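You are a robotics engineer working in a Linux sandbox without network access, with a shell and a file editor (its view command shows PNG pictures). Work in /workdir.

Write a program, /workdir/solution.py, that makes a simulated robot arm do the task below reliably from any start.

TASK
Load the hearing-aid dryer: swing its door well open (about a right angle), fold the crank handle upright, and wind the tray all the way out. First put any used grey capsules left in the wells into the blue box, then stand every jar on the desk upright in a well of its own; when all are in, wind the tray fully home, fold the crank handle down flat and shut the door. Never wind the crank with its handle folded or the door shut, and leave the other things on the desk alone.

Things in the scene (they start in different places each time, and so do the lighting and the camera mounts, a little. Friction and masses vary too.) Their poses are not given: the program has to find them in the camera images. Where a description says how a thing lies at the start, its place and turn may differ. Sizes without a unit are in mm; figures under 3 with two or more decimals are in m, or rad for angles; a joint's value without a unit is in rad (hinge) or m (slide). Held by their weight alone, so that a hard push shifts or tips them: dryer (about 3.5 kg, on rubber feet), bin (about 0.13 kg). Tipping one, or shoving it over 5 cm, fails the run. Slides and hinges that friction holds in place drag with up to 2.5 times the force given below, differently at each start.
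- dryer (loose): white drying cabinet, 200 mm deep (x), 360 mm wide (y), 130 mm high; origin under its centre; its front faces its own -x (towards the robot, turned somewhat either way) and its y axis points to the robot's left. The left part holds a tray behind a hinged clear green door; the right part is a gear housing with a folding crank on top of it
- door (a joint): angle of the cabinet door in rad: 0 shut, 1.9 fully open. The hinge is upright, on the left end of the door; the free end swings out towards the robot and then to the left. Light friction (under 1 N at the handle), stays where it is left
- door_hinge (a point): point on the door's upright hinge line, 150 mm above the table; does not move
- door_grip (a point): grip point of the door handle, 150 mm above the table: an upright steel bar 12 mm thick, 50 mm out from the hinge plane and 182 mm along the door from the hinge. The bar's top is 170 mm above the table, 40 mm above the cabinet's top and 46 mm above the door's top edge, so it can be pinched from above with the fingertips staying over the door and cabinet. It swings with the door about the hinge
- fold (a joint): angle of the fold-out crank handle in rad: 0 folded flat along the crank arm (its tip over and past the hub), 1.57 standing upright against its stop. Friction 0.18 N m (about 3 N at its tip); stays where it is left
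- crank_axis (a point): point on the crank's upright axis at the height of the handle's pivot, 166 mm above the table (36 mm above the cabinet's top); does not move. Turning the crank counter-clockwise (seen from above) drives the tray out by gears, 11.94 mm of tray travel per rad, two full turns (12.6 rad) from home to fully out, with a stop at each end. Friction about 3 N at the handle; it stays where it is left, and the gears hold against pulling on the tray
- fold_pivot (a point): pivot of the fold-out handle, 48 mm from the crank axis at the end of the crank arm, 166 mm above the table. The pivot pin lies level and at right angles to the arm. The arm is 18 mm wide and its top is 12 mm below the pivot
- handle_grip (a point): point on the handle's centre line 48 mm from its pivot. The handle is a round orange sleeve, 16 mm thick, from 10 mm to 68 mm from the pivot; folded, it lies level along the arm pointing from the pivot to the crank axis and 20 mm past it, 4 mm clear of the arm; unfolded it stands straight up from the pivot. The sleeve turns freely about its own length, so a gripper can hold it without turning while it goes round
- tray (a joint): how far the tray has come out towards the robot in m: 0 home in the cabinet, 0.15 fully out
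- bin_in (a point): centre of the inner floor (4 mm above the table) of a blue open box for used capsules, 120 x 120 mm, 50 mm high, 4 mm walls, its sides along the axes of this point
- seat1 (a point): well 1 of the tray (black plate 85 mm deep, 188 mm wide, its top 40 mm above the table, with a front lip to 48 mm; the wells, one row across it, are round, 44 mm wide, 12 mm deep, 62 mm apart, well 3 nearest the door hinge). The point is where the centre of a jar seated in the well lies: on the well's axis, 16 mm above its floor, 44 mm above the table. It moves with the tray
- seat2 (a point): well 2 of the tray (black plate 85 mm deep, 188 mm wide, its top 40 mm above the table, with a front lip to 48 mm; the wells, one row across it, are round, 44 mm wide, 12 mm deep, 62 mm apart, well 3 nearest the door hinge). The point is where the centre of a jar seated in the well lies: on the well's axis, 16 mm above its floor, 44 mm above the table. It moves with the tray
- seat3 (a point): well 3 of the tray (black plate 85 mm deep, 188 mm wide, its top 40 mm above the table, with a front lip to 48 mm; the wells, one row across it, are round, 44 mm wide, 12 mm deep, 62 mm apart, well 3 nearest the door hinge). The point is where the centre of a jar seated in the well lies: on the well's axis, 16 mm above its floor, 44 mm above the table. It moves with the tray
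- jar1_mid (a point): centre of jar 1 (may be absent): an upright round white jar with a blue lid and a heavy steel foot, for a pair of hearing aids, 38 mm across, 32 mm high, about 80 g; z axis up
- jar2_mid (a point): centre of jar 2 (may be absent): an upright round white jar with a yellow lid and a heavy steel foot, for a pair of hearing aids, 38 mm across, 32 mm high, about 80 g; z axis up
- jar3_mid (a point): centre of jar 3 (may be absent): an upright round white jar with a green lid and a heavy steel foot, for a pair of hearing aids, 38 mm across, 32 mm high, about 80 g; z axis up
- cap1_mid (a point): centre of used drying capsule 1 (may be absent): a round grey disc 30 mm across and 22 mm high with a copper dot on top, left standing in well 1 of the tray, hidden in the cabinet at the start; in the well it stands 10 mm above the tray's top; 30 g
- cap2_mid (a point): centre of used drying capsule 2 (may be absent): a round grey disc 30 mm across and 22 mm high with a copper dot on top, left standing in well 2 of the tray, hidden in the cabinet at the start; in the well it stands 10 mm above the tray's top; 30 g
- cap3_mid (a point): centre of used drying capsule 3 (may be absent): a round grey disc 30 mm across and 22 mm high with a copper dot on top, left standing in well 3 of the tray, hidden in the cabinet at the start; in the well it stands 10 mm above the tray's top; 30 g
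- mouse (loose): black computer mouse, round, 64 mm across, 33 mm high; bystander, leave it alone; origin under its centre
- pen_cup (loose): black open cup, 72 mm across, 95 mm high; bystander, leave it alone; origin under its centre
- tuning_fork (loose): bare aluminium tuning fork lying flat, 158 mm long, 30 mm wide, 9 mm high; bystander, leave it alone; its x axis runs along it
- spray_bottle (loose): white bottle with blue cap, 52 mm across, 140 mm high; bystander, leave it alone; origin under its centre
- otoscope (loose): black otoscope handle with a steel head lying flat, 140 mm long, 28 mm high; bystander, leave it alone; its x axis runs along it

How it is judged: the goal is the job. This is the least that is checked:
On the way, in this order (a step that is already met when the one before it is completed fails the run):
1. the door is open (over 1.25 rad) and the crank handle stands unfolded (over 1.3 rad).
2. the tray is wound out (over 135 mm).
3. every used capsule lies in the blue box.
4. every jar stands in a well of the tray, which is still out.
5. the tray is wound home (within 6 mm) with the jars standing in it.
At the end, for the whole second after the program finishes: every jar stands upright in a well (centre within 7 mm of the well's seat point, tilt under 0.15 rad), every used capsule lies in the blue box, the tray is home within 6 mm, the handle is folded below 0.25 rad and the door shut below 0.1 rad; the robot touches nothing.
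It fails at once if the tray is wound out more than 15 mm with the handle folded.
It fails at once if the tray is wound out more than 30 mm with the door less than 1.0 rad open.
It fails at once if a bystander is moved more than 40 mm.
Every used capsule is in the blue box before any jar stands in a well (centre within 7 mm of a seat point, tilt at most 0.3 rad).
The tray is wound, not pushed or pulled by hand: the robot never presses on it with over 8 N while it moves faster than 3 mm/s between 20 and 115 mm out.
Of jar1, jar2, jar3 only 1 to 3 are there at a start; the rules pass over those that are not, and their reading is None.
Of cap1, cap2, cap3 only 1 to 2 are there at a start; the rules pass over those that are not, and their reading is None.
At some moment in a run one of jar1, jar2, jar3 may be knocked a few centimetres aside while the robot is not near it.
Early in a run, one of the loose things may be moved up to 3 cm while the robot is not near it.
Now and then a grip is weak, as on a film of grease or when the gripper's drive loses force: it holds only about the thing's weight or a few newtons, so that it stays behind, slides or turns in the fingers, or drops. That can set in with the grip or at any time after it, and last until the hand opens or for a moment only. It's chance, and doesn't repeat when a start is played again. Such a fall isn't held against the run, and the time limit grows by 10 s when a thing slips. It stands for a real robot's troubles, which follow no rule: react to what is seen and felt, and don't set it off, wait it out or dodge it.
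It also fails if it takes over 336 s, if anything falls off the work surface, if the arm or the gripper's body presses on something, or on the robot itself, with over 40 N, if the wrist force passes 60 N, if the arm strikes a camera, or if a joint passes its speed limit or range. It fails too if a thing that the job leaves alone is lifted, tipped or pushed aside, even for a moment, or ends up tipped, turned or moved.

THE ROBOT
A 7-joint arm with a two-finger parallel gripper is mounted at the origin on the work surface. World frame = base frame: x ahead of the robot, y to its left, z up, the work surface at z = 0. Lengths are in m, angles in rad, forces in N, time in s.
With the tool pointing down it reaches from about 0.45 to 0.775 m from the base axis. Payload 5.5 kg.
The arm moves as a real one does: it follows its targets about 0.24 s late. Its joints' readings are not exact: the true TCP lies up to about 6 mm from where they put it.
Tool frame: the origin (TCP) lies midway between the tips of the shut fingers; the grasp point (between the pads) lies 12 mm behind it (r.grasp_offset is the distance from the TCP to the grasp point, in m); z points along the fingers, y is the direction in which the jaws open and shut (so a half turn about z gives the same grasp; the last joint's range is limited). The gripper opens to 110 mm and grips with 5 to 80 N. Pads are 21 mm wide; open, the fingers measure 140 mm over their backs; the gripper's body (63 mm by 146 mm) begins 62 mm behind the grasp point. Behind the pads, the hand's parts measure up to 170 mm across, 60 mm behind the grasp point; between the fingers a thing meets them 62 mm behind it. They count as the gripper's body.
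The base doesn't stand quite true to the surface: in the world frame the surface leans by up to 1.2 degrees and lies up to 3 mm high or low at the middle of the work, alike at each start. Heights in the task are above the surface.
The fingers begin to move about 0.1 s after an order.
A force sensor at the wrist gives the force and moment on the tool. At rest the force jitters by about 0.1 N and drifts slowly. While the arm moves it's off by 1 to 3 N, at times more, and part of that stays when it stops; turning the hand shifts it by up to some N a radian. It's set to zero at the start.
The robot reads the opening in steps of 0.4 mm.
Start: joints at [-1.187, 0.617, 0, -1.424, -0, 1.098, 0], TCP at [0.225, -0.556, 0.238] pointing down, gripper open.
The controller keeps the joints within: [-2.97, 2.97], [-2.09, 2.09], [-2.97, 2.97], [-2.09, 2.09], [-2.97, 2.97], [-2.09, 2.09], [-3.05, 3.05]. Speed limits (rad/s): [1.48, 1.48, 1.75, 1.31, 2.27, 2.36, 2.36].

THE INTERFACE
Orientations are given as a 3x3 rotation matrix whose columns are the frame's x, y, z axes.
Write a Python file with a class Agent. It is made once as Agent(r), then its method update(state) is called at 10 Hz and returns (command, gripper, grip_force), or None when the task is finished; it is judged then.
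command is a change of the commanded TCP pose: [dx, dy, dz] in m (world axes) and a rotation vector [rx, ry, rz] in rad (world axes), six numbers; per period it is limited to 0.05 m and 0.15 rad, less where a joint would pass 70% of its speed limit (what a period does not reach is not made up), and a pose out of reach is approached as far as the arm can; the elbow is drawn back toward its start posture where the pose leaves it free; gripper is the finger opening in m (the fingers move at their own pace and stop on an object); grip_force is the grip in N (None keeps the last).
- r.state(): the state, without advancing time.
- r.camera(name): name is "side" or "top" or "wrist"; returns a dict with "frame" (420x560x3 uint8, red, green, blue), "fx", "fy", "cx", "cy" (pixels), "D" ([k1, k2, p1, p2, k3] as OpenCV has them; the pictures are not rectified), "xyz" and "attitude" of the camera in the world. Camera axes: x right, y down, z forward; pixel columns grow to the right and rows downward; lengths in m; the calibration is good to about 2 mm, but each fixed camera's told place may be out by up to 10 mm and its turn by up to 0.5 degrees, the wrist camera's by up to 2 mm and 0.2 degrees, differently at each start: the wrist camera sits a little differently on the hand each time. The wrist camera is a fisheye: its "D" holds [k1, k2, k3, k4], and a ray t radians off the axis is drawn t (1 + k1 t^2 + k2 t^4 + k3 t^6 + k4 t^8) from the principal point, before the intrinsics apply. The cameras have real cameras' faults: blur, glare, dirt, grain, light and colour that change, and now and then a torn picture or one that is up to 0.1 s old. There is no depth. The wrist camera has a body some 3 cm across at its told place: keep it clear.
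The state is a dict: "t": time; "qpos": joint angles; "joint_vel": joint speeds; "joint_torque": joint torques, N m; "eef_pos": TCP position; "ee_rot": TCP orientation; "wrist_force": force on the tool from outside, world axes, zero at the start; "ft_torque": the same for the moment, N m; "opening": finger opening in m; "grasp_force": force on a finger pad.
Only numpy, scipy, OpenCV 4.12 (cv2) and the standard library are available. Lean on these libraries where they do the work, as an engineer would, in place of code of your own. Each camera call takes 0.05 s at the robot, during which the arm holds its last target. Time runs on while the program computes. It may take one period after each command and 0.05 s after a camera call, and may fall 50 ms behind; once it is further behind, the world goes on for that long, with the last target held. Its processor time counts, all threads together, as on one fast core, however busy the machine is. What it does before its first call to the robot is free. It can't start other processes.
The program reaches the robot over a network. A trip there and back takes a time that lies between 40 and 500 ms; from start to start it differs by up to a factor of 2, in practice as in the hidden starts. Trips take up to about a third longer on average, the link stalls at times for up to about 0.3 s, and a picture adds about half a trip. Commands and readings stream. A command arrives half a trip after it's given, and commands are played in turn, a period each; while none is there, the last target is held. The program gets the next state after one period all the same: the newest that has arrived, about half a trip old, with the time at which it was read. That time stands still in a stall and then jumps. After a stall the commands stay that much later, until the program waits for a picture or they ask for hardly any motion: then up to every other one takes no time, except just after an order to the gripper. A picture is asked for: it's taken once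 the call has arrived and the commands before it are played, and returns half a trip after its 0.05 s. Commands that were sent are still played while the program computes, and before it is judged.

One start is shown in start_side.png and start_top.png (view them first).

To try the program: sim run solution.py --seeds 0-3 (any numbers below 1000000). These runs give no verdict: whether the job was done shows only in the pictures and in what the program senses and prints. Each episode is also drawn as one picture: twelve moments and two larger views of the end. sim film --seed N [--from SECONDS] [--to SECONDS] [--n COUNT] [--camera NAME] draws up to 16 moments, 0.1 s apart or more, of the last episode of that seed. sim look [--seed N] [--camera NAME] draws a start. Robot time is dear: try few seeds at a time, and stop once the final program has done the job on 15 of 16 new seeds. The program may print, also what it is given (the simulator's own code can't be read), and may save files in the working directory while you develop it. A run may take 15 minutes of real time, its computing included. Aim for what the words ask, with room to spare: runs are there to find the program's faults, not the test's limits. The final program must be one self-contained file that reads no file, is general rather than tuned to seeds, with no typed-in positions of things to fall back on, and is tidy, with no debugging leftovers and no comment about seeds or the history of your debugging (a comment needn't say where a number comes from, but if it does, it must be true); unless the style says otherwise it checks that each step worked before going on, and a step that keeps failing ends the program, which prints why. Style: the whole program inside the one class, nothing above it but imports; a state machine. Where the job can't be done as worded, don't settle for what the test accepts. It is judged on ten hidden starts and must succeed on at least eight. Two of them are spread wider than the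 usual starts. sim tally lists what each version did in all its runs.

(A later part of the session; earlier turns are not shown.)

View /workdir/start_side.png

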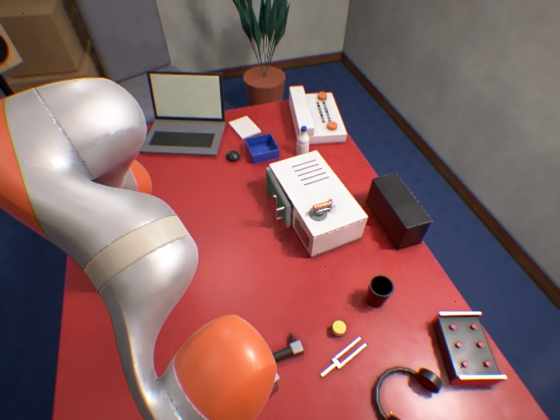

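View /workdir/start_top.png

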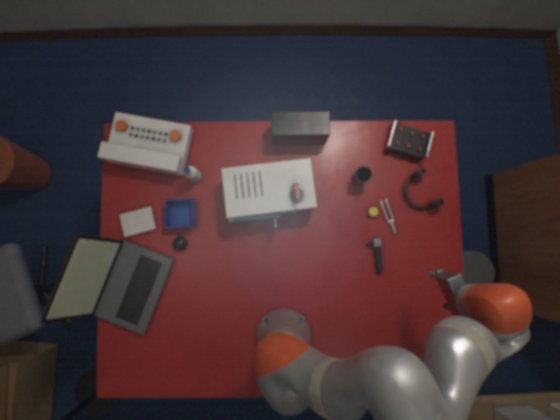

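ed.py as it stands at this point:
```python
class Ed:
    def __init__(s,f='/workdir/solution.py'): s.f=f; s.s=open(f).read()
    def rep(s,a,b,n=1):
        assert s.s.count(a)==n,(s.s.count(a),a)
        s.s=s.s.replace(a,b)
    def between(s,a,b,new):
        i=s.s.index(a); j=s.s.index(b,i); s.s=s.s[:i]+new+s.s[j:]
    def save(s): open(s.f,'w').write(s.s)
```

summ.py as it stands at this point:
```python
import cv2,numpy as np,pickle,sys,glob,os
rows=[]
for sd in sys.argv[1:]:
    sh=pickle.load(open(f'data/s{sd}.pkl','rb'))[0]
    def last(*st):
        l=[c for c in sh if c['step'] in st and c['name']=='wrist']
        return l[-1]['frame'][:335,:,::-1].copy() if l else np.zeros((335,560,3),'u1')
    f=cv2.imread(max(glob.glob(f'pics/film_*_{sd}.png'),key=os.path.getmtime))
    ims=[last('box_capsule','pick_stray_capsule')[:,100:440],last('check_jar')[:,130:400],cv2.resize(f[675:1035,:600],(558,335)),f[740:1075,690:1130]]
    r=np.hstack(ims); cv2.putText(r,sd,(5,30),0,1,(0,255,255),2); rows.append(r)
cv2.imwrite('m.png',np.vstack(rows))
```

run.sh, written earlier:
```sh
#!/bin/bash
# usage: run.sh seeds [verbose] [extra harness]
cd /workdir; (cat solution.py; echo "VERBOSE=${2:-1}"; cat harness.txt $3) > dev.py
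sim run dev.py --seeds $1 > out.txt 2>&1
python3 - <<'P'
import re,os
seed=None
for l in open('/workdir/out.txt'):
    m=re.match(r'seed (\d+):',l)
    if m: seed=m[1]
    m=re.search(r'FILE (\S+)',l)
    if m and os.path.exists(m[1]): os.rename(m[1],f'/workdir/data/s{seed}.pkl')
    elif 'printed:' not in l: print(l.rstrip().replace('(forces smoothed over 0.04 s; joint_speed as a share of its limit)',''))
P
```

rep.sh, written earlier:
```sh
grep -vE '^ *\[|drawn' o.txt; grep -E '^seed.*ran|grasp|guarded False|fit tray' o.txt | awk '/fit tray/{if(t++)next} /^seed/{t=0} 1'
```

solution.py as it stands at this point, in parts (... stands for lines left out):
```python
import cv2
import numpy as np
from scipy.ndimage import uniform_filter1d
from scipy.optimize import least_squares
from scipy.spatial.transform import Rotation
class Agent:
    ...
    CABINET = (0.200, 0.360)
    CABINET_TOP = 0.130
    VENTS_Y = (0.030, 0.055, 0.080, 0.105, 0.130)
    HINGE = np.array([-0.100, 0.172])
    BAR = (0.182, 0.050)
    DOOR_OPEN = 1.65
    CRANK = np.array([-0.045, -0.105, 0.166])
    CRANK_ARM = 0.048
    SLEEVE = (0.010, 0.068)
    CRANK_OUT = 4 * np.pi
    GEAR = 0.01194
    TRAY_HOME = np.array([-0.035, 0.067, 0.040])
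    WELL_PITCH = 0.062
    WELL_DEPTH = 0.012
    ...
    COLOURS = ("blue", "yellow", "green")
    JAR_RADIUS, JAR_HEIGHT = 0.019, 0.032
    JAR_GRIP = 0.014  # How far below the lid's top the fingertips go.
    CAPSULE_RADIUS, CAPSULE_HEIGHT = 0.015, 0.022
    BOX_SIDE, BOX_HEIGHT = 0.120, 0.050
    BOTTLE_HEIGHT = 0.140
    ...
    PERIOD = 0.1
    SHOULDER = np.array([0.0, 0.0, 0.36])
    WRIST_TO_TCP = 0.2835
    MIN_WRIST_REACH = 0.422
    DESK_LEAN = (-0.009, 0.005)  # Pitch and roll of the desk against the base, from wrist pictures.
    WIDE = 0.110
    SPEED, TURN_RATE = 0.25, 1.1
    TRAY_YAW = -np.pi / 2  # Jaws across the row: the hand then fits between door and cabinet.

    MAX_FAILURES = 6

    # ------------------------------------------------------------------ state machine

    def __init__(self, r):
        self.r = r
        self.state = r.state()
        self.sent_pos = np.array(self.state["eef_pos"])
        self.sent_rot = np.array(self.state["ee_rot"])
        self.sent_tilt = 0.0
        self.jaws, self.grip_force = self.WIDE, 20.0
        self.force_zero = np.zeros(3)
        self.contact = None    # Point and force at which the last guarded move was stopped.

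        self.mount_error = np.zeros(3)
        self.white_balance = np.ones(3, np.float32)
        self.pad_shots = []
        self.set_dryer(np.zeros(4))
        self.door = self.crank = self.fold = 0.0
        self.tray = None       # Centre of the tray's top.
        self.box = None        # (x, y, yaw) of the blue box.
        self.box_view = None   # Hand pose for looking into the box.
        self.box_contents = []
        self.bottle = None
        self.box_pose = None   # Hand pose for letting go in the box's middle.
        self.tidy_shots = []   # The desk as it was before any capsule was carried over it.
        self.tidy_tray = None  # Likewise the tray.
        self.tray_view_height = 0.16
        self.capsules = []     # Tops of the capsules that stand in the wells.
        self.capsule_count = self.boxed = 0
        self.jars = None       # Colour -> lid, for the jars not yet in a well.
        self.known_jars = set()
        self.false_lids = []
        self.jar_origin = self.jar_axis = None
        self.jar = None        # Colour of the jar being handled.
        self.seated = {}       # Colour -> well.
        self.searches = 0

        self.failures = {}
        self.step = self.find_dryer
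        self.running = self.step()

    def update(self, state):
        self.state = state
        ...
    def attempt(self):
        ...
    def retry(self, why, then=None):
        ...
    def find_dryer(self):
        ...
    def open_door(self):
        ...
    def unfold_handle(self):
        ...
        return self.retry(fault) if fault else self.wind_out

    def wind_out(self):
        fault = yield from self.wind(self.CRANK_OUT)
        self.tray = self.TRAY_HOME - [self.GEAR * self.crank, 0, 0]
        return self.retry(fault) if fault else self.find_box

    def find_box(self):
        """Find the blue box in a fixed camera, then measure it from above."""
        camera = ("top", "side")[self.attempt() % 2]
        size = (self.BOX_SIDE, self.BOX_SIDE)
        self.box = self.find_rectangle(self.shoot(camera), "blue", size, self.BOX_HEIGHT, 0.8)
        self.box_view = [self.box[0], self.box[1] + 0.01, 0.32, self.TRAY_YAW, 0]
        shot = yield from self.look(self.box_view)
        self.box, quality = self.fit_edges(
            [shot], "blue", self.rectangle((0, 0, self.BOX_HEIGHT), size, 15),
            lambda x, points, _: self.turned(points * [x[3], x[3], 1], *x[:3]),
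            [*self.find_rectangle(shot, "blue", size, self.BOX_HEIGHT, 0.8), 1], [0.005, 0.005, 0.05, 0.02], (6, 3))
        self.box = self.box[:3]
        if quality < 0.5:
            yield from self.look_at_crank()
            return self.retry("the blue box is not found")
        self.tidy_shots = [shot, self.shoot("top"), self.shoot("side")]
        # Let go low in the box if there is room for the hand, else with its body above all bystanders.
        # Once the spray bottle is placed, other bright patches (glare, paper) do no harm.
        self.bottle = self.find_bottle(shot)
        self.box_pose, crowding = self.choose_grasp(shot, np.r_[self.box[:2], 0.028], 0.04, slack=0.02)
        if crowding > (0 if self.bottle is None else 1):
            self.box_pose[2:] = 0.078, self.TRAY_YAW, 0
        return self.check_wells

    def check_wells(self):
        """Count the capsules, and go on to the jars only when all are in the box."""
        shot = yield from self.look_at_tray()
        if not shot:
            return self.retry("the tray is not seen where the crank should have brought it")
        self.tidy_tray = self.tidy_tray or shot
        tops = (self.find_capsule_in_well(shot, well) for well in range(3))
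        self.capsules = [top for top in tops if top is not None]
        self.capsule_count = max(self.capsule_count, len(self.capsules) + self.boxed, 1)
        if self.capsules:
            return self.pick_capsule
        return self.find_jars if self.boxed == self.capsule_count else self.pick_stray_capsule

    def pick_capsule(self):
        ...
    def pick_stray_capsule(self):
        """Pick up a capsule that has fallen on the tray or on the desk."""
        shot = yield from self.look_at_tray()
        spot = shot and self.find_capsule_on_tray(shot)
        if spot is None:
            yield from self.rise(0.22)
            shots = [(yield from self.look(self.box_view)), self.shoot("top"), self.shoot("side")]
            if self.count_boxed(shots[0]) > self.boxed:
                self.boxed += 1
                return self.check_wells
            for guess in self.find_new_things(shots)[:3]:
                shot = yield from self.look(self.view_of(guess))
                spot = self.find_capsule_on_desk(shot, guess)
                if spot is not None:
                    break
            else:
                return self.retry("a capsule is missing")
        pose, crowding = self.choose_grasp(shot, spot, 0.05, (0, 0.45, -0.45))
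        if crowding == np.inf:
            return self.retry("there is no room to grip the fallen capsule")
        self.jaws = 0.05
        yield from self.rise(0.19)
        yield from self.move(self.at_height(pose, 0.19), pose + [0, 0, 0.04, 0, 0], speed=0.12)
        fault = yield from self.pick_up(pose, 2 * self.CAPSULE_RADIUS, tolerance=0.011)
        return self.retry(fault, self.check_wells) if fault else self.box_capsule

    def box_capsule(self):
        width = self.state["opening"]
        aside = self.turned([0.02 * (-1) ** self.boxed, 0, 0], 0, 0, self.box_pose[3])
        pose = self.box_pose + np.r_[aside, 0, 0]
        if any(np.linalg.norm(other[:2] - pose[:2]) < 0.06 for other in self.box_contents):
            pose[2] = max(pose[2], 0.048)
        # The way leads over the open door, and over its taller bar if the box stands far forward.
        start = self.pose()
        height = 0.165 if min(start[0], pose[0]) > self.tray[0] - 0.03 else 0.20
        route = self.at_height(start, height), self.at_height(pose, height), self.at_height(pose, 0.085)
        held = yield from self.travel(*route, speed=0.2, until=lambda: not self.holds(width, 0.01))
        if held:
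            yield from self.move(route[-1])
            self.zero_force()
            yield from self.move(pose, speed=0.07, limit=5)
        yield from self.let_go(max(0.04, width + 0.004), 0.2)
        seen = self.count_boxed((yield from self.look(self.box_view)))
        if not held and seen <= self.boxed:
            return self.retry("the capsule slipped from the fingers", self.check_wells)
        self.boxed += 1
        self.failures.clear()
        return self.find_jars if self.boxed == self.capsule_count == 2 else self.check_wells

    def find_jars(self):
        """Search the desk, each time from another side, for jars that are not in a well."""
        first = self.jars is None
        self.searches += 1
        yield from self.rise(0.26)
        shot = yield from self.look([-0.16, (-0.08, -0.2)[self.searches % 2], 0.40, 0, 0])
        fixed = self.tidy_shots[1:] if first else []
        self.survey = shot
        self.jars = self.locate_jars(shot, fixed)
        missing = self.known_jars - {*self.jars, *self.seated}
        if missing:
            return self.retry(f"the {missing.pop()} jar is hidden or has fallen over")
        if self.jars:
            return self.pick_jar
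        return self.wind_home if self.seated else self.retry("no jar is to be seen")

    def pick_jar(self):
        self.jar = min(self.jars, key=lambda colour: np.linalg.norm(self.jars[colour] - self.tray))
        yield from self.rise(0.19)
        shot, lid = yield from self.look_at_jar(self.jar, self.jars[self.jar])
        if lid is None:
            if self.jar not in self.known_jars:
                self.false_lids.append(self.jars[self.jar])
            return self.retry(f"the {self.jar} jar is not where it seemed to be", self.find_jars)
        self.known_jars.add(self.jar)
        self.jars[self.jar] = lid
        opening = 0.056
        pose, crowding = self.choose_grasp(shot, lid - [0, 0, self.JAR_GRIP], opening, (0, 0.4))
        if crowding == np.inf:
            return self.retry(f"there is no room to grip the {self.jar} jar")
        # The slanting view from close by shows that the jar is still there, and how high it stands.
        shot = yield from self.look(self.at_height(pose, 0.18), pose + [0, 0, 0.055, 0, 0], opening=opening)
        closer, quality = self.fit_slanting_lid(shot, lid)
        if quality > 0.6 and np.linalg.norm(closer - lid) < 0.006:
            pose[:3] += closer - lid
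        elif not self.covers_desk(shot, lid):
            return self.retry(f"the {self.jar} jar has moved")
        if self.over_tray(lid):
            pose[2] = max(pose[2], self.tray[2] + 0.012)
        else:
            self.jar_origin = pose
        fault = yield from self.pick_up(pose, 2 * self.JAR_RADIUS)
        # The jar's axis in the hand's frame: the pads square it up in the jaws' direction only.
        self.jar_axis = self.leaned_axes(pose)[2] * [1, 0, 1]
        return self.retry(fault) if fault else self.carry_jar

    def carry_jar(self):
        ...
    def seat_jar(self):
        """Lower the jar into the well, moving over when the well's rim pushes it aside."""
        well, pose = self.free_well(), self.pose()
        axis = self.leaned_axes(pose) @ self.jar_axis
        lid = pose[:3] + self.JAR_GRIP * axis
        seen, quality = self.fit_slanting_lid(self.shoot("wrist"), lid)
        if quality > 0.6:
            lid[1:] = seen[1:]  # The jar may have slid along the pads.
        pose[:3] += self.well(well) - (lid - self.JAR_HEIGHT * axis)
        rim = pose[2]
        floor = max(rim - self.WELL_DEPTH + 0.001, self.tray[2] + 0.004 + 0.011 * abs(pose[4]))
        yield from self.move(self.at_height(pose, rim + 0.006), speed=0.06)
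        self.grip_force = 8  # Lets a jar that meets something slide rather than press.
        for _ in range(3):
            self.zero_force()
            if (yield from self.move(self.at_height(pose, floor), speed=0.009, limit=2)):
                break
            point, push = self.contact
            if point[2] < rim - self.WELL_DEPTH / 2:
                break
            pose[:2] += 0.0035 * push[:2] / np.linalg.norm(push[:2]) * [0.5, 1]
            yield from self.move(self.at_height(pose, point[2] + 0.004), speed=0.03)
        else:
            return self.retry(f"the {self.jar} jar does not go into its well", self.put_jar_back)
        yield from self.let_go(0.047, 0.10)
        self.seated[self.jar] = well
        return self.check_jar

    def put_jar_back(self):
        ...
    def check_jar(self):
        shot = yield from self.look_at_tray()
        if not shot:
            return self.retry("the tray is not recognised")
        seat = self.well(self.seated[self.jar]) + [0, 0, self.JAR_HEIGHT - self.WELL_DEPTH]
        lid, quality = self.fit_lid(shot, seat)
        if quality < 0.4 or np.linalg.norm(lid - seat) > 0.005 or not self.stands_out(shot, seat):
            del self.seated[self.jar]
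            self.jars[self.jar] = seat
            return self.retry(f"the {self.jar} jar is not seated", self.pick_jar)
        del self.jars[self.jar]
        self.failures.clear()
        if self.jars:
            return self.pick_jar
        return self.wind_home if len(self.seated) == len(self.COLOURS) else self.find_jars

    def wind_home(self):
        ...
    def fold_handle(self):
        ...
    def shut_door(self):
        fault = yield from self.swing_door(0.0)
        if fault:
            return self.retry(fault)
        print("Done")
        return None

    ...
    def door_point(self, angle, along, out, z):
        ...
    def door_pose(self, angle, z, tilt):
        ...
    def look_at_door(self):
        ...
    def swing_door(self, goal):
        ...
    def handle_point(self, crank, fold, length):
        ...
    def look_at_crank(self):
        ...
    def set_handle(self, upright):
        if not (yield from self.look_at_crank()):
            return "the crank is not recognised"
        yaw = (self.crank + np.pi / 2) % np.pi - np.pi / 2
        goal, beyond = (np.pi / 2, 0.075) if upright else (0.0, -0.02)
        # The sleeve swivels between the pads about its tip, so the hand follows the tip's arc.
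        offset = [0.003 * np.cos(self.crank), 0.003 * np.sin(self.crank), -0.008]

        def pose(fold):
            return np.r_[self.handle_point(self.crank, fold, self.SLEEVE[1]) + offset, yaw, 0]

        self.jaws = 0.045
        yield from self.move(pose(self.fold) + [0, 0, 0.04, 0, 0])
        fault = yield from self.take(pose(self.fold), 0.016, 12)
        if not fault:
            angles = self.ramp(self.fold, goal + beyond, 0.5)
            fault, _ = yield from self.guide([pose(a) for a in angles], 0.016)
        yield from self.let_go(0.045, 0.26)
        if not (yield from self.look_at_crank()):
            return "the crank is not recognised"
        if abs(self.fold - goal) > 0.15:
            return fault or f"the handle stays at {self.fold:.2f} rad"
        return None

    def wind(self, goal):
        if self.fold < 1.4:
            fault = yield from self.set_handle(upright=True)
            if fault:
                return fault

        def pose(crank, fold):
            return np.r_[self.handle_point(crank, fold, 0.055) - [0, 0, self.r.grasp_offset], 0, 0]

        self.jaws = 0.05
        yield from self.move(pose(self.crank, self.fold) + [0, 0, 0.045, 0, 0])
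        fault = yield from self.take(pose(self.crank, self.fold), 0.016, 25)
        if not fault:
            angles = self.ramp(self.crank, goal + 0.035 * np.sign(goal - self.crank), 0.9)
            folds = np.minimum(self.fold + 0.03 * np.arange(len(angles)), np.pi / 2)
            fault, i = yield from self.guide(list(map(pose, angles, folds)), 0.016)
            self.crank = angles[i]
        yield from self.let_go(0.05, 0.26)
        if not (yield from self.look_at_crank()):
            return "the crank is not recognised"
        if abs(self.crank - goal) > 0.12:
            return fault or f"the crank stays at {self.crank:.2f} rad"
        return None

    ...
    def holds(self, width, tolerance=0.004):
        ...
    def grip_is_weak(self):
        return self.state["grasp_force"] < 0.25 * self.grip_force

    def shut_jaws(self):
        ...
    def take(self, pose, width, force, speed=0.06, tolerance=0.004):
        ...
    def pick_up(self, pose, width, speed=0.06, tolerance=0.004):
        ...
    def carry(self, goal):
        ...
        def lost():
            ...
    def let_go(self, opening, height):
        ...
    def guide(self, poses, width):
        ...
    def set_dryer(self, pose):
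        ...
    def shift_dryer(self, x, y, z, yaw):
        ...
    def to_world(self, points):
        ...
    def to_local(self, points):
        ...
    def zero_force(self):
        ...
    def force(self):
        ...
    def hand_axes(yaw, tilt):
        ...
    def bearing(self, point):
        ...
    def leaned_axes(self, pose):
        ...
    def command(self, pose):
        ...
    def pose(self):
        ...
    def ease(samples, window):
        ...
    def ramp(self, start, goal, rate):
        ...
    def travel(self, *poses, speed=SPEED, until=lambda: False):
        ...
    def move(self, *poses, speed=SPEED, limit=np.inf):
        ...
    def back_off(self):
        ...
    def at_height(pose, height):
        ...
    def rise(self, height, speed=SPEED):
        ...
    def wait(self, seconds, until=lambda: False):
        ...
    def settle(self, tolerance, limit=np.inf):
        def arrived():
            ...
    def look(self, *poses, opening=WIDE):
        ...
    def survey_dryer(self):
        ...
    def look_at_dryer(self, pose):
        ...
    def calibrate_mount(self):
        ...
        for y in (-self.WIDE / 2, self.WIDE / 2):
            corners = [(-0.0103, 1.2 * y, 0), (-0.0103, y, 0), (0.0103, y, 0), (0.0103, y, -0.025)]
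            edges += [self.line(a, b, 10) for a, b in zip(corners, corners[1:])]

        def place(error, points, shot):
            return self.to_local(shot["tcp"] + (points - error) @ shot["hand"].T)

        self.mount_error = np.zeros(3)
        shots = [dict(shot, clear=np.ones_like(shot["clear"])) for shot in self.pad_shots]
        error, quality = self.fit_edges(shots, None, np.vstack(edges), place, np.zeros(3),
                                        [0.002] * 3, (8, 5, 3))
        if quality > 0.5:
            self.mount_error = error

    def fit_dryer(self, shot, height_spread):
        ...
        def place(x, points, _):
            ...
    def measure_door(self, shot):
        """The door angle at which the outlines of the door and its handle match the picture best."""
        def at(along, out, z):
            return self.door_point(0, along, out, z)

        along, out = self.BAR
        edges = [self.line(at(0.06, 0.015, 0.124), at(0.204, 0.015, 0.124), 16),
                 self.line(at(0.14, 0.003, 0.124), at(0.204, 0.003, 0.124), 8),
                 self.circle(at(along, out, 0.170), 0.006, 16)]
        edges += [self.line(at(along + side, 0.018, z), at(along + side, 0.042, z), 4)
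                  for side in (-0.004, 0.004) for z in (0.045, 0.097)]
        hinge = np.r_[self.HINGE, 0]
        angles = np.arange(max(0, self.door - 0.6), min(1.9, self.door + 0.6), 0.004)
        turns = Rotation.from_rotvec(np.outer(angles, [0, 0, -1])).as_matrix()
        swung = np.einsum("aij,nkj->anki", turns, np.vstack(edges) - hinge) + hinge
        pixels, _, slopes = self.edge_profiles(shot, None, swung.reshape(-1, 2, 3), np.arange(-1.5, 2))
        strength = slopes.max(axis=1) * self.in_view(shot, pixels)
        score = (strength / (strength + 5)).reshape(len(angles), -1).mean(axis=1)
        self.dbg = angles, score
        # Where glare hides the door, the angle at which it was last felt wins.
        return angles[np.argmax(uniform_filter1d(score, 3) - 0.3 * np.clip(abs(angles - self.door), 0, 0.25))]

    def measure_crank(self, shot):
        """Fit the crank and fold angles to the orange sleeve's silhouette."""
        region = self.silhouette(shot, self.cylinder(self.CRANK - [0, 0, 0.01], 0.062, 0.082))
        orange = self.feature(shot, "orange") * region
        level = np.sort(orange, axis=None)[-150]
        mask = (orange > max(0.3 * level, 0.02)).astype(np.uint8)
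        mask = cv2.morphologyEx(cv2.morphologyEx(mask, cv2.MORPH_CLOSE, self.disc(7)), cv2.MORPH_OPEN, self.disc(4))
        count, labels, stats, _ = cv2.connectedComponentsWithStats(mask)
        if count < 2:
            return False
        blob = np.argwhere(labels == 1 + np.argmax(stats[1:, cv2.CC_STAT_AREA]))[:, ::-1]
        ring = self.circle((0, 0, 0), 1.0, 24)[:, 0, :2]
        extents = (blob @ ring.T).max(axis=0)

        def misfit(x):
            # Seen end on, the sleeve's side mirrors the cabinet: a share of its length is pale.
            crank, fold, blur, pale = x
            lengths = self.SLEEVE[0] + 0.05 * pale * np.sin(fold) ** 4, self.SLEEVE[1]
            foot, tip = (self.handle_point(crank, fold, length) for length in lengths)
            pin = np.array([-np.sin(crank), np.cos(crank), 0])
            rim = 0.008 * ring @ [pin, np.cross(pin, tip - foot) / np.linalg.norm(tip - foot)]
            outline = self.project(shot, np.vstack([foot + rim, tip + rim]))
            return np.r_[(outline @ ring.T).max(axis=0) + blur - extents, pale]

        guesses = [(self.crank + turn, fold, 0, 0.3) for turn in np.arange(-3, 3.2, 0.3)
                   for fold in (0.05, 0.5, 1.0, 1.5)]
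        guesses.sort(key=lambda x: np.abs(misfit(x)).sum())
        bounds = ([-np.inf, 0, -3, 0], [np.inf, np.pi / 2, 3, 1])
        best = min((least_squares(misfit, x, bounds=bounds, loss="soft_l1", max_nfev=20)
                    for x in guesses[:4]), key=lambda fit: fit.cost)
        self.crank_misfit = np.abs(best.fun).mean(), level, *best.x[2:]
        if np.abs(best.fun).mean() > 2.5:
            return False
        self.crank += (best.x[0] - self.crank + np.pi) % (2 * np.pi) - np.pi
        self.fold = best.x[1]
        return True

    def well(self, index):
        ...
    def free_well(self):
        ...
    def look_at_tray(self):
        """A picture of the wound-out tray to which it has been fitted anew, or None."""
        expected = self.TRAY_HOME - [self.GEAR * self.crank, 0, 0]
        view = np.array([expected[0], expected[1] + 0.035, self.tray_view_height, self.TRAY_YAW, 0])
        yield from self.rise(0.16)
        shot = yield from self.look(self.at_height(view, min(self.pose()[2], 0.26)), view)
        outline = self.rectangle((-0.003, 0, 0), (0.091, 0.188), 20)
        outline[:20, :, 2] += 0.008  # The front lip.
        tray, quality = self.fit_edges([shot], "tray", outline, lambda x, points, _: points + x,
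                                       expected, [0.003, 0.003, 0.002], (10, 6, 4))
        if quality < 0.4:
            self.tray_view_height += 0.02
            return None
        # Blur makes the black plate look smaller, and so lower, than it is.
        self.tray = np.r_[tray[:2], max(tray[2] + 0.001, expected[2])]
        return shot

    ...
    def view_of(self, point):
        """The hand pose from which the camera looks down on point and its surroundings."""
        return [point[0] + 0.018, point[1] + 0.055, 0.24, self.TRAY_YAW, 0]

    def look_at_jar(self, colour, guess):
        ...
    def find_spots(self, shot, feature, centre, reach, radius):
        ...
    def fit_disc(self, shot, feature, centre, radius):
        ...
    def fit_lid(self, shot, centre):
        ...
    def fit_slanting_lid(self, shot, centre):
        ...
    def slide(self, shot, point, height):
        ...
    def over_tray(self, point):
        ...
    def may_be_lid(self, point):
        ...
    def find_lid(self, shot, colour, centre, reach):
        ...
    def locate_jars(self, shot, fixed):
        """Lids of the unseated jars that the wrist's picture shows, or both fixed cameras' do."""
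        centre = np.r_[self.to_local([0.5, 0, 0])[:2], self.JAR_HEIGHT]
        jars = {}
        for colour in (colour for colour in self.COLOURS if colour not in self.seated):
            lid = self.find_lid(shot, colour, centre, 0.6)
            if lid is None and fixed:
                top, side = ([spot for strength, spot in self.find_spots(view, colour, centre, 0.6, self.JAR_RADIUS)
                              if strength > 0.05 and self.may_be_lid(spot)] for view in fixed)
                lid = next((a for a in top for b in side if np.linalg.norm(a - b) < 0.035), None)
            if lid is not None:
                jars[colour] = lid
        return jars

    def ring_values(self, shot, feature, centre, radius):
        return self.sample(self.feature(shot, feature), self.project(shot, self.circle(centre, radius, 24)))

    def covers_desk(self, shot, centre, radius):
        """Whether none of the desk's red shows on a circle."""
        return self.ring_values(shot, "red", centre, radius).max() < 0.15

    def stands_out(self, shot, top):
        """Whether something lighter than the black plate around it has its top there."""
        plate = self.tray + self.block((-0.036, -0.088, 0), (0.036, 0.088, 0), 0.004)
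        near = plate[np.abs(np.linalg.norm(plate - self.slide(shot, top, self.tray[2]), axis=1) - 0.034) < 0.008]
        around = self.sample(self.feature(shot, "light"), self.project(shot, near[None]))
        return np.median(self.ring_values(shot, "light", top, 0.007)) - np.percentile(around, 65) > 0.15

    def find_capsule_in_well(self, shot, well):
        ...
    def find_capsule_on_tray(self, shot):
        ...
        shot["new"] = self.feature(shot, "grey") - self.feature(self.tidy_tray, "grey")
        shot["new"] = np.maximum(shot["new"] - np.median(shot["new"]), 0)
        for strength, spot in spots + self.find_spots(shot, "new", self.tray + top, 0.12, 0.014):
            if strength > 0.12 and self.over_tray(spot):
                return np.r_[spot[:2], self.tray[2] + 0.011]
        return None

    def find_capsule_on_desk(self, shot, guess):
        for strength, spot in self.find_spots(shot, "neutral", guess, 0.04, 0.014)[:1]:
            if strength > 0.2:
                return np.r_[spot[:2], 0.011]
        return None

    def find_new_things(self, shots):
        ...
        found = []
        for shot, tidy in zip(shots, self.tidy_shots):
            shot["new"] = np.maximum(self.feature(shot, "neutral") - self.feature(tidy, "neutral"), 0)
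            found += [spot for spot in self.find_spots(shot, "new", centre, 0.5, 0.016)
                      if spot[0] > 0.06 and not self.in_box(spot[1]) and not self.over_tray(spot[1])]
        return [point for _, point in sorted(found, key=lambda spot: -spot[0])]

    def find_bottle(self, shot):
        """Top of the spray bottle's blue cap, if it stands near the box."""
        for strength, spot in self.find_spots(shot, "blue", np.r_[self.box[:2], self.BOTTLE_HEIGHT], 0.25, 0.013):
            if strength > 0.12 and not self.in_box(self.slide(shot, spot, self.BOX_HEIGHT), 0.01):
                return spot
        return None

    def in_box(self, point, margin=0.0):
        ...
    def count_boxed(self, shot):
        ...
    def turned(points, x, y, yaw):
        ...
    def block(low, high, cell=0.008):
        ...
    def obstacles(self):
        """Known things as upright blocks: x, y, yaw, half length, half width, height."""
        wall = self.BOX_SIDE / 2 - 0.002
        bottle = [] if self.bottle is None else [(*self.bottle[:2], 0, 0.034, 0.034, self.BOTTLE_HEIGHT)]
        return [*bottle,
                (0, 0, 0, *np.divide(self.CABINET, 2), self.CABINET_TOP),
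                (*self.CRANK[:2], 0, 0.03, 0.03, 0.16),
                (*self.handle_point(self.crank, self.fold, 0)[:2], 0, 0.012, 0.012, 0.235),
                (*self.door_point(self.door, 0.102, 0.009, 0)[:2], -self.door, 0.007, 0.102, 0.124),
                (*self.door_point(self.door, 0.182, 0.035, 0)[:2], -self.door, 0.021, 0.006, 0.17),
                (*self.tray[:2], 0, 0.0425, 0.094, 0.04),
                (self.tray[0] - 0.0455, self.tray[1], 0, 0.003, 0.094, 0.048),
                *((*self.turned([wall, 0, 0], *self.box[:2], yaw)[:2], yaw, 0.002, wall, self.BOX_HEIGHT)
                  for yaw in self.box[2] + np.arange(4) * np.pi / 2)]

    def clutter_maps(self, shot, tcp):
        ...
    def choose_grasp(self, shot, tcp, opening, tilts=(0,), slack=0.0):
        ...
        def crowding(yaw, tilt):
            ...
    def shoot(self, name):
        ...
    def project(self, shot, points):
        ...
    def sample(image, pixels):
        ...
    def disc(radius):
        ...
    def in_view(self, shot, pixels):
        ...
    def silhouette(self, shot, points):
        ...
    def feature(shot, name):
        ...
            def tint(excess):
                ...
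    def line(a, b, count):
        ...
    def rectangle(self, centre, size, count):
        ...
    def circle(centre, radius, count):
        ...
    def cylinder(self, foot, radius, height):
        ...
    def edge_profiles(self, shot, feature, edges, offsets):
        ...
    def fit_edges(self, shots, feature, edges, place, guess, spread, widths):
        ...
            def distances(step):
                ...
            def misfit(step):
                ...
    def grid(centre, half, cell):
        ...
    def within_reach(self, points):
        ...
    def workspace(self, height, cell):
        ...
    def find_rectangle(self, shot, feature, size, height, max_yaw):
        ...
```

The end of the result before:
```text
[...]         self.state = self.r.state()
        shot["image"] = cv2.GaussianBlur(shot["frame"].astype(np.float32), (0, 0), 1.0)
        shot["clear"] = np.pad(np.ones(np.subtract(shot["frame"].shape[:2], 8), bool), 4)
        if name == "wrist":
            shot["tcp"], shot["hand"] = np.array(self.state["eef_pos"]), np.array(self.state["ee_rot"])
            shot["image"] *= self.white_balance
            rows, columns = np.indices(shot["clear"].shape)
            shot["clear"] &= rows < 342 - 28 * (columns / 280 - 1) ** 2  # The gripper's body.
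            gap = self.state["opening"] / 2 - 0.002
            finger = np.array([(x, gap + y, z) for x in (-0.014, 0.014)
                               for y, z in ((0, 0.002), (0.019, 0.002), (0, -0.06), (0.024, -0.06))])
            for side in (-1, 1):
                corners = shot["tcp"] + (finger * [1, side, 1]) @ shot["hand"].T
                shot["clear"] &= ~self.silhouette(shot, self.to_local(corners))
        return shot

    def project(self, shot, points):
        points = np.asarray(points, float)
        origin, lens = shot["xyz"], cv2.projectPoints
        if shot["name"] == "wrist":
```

```bash
cd /workdir; python3 - <<'E'
from ed import Ed
e=Ed()
e.between("    def covers_desk(","    def stands_out",'''    def covers_desk(self, shot, lid):
        """Whether none of the desk's red shows where the lid should be."""
        return self.ring_values(shot, "red", lid, self.JAR_RADIUS - 0.005).max() < 0.2

''')
e.rep("< 0.25 * self.grip_force","< self.grip_force / 3")
e.rep("point[1] + 0.055, 0.24,","point[1] + 0.055, self.CLEAR_HEIGHT,")
e.rep('''    TRAY_YAW = ''','''    CLEAR_HEIGHT = 0.255   # Fingertips over everything on the desk, the upright handle too.
    TRAY_YAW = ''')
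e.rep('''        yield from self.rise(0.19)
        shot, lid =''','''        yield from self.rise(self.CLEAR_HEIGHT)
        shot, lid =''')
e.rep("yield from self.rise(0.26)","yield from self.rise(self.CLEAR_HEIGHT)")
e.rep("self.let_go(0.045, 0.26)","self.let_go(0.045, self.CLEAR_HEIGHT)")
e.rep("self.let_go(0.05, 0.26)","self.let_go(0.05, self.CLEAR_HEIGHT)")
e.rep('''        yield from self.rise(0.16)
        shot = yield from self.look(self.at_height(view, min(self.pose()[2], 0.26)), view)''','''        yield from self.rise(view[2] if self.over_tray(self.pose()[:3]) else self.CLEAR_HEIGHT)
        shot = yield from self.look(self.at_height(view, min(self.pose()[2], self.CLEAR_HEIGHT)), view)''')
e.between("    def find_box(self):","        # Let go low in the box",'''    def find_box(self):
        """Find the blue box in a fixed camera, then measure it from above."""
        camera = ("top", "side")[self.attempt() % 2]
        size = (self.BOX_SIDE, self.BOX_SIDE)
        x, y, _ = self.find_rectangle(self.shoot(camera), "blue", size, self.BOX_HEIGHT, 0.8)
        self.box_view = [x, y + 0.01, 0.32, self.TRAY_YAW, 0]
        self.tidy_views = []
        for view in ([-0.14, 0.34, 0.33, self.TRAY_YAW, 0], self.box_view):
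            shot = yield from self.look(view)
            self.tidy_views.append((view, shot))
        if not self.fit_box(shot):
            yield from self.look_at_crank()
            return self.retry("the blue box is not found")
        self.tidy_fixed = [self.shoot("top"), self.shoot("side")]
''')
e.rep('''    def find_bottle(''','''    def fit_box(self, shot):
        size = (self.BOX_SIDE, self.BOX_SIDE)

        def place(x, points, _):
            # x is the pose and a scale, which takes up blur and any error in the rim's height.
            return self.turned(points * [x[3], x[3], 1], *x[:3])

        guess = [*self.find_rectangle(shot, "blue", size, self.BOX_HEIGHT, 0.8), 1]
        x, quality = self.fit_edges([shot], "blue", self.rectangle((0, 0, self.BOX_HEIGHT), size, 15),
                                    place, guess, [0.005, 0.005, 0.05, 0.02], (6, 3))
        self.box = x[:3]
        return quality > 0.5

    def find_bottle(''')
e.between('''        shot = yield from self.look_at_tray()
        spot = shot and''','''        pose, crowding = self.choose_grasp(shot, spot''','''        shot, spot = yield from self.look_for_capsule()
        if spot is None:
            if self.count_boxed((yield from self.look(self.box_view))) <= self.boxed:
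                return self.retry("a capsule is missing")
            self.boxed += 1
            return self.check_wells
''')
e.rep('''        yield from self.rise(0.19)
        yield from self.move(self.at_height(pose, 0.19), pose + [0, 0, 0.04, 0, 0], speed=0.12)''','''        yield from self.rise(0.20)
        yield from self.move(self.at_height(pose, 0.20))
        yield from self.move(pose + [0, 0, 0.04, 0, 0], speed=0.12)''')
e.between("    def find_capsule_on_desk(","    def fit_box",'''    def find_new_things(self, shot, tidy, least):
        """Small grey things on the desk that the tidy picture does not show, clearest first."""
        shot["new"] = np.maximum(self.feature(shot, "neutral") - self.feature(tidy, "neutral"), 0)
        centre = np.r_[(self.tray[:2] + self.box[:2]) / 2, self.CAPSULE_HEIGHT]
        return [spot for strength, spot in self.find_spots(shot, "new", centre, 0.5, self.CAPSULE_RADIUS)
                if strength > least and not self.in_box(spot)
                and not self.over_tray(self.slide(shot, spot, self.tray[2]))]

    def look_for_capsule(self):
        """A picture of a fallen capsule, and where the fingertips should go for it (or None)."""
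        shot = yield from self.look_at_tray()
        spot = shot and self.find_capsule_on_tray(shot)
        if spot is not None:
            return shot, spot
        spots = self.find_new_things(shot, self.tidy_tray, 0.12) if shot else []
        for view, tidy in self.tidy_views:
            if not spots:
                yield from self.rise(self.CLEAR_HEIGHT)
                shot = yield from self.look(view)
                spots = self.find_new_things(shot, tidy, 0.12)
        if not spots:
            guess = self.agreed(*(self.find_new_things(self.shoot(tidy["name"]), tidy, 0.05)
                                  for tidy in self.tidy_fixed))
            if guess is not None:
                shot = yield from self.look(self.view_of(guess))
                spots = [spot for strength, spot in self.find_spots(shot, "neutral", guess, 0.04, 0.014)
                         if strength > 0.15]
        return shot, np.r_[spots[0][:2], 0.011] if spots else None

    @staticmethod
    def agreed(top, side):
        """The first of the top camera's points that the side camera sees too, or None."""
        return next((a for a in top for b in side if np.linalg.norm(a - b) < 0.035), None)

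''')
e.between("                top, side = ([spot for","            if lid is not None:\n                jars",'''                spots = (self.find_spots(view, colour, centre, 0.6, self.JAR_RADIUS) for view in fixed)
                lid = self.agreed(*([spot for strength, spot in found if strength > 0.05 and self.may_be_lid(spot)]
                                    for found in spots))
''')
e.between("        first = self.jars is None","        missing = self.known",'''        self.searches += 1
        yield from self.rise(self.CLEAR_HEIGHT)
        self.survey = yield from self.look([-0.16, (-0.08, -0.2)[self.searches % 2], 0.40, 0, 0])
        self.jars = self.locate_jars(self.survey, self.tidy_fixed if self.searches == 1 else [])
''')
e.between("        seat = self.well(self.seated[self.jar])","        del self.jars[self.jar]\n        self.failures",'''        for colour, well in self.seated.items():
            seat = self.well(well) + [0, 0, self.JAR_HEIGHT - self.WELL_DEPTH]
            lid, quality = self.fit_lid(shot, seat)
            there = self.stands_out(shot, seat) or np.median(self.ring_values(shot, colour, seat, 0.012)) > 0.05
            if not there or (quality > 0.6 and np.linalg.norm(lid - seat) > 0.0055):
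                del self.seated[colour]
                self.jars[colour] = seat
                return self.retry(f"the {colour} jar is not seated", self.pick_jar)
''')
e.rep("        del self.jars[self.jar]\n        self.failures.clear()","        self.failures.clear()")
e.rep("        self.seated[self.jar] = well\n","        self.seated[self.jar] = well\n        del self.jars[self.jar]\n")
e.between("        self.mount_error = np.zeros(3)\n        self.white","        self.failures = {}",'''        # The wrist camera's calibration.
        self.mount_error = np.zeros(3)
        self.white_balance = np.ones(3, np.float32)
        self.pad_shots = []

        # The dryer. The crank's angle counts whole turns from home.
        self.set_dryer(np.zeros(4))
        self.door = self.crank = self.fold = 0.0
        self.tray = None        # Centre of the tray's top.
        self.tray_view_height = 0.16

        # The capsules and their box. "Tidy" pictures are taken before any capsule can have fallen.
        self.box = None         # (x, y, yaw).
        self.box_view = None    # Hand pose for looking into the box.
        self.box_pose = None    # Hand pose for letting go in the box's middle.
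        self.box_contents = []
        self.bottle = None
        self.tidy_tray, self.tidy_views, self.tidy_fixed = None, [], []
        self.capsules = []      # Tops of the capsules that stand in the wells.
        self.capsule_count = self.boxed = 0

        # The jars, which are told apart by colour.
        self.survey, self.searches = None, 0
        self.jars = {}          # Colour -> lid, for the jars not yet in a well.
        self.seated = {}        # Colour -> well.
        self.known_jars = set()  # Those seen from close by.
        self.false_lids = []
        self.jar = None         # The one being handled,
        self.jar_origin = None  # the hand pose that took it from the desk,
        self.jar_axis = None    # and its axis in the hand's frame.

''')
e.rep("        self.dbg = angles, score\n","")
e.rep("        self.crank_misfit = np.abs(best.fun).mean(), level, *best.x[2:]\n","")
e.rep('''        return [*bottle,
''','''        return [*bottle,
                (0, 0, 0, 2, 2, 0.002),  # The desk.
''')
e.rep('''        # The jar's axis in the hand's frame: the pads square it up in the jaws' direction only.''','''        # The pads square the jar up in the jaws' direction only.''')
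e.rep('print("Done")','print(f"Done: {self.boxed} capsule(s) in the box, {len(self.seated)} jar(s) in the shut dryer.")')
e.save()
e=Ed('harness.txt'); e.rep(",'score %.2f other %.2f'%(s.dbg[1].max(),s.dbg[1][abs(s.dbg[0]-a)>.08].max())",""); e.rep("'box_view',","'box_view','bottle',"); e.save()
E
grep -n "dbg\|tidy_shots" solution.py; sed "s/n in('box_capsule','carry_jar')/n=='carry_jar'/; s/integers(3,19)/integers(3,22)/" drop.txt > dropj.txt
./run.sh 14 1 dropj.txt > o.txt; bash rep.sh; python3 summ.py 14
```

View /workdir/m.png

```text
seed 14: ran (131.98 s, 3.46 s of it while the program computed)
  peaks : {'wrist_N': 12.58, 'joint_speed': 0.54}
    74 s, pick_capsule: the grip feels weak; gripping again.
    DROP 115.7 [-0.2981 -0.157   0.1238]
    116 s, carry_jar: the blue jar slipped from the fingers; trying again.
    121 s, find_jars: the blue jar is hidden or has fallen over; trying again.
    123 s, find_jars: the blue jar is hidden or has fallen over; trying again.
    125 s, find_jars: the blue jar is hidden or has fallen over; trying again.
    126 s, find_jars: the blue jar is hidden or has fallen over; trying again.
    128 s, find_jars: the blue jar is hidden or has fallen over; trying again.
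    Giving up, find_jars keeps failing: the blue jar is hidden or has fallen over.
1 run
seed 14: ran (131.98 s, 3.46 s of it while the program computed)
       [12] 67.6 grasp (array([-0.1746,  0.4247,  0.028 , -1.1781,  0.    ]), np.float32(0.0))
       [13] 70.5 fit tray [-0.1851  0.0672  0.0394] 0.69
       [18] 108.5 grasp (array([-0.311 , -0.1869,  0.018 , -1.5708,  0.    ]), np.float32(0.0))
```

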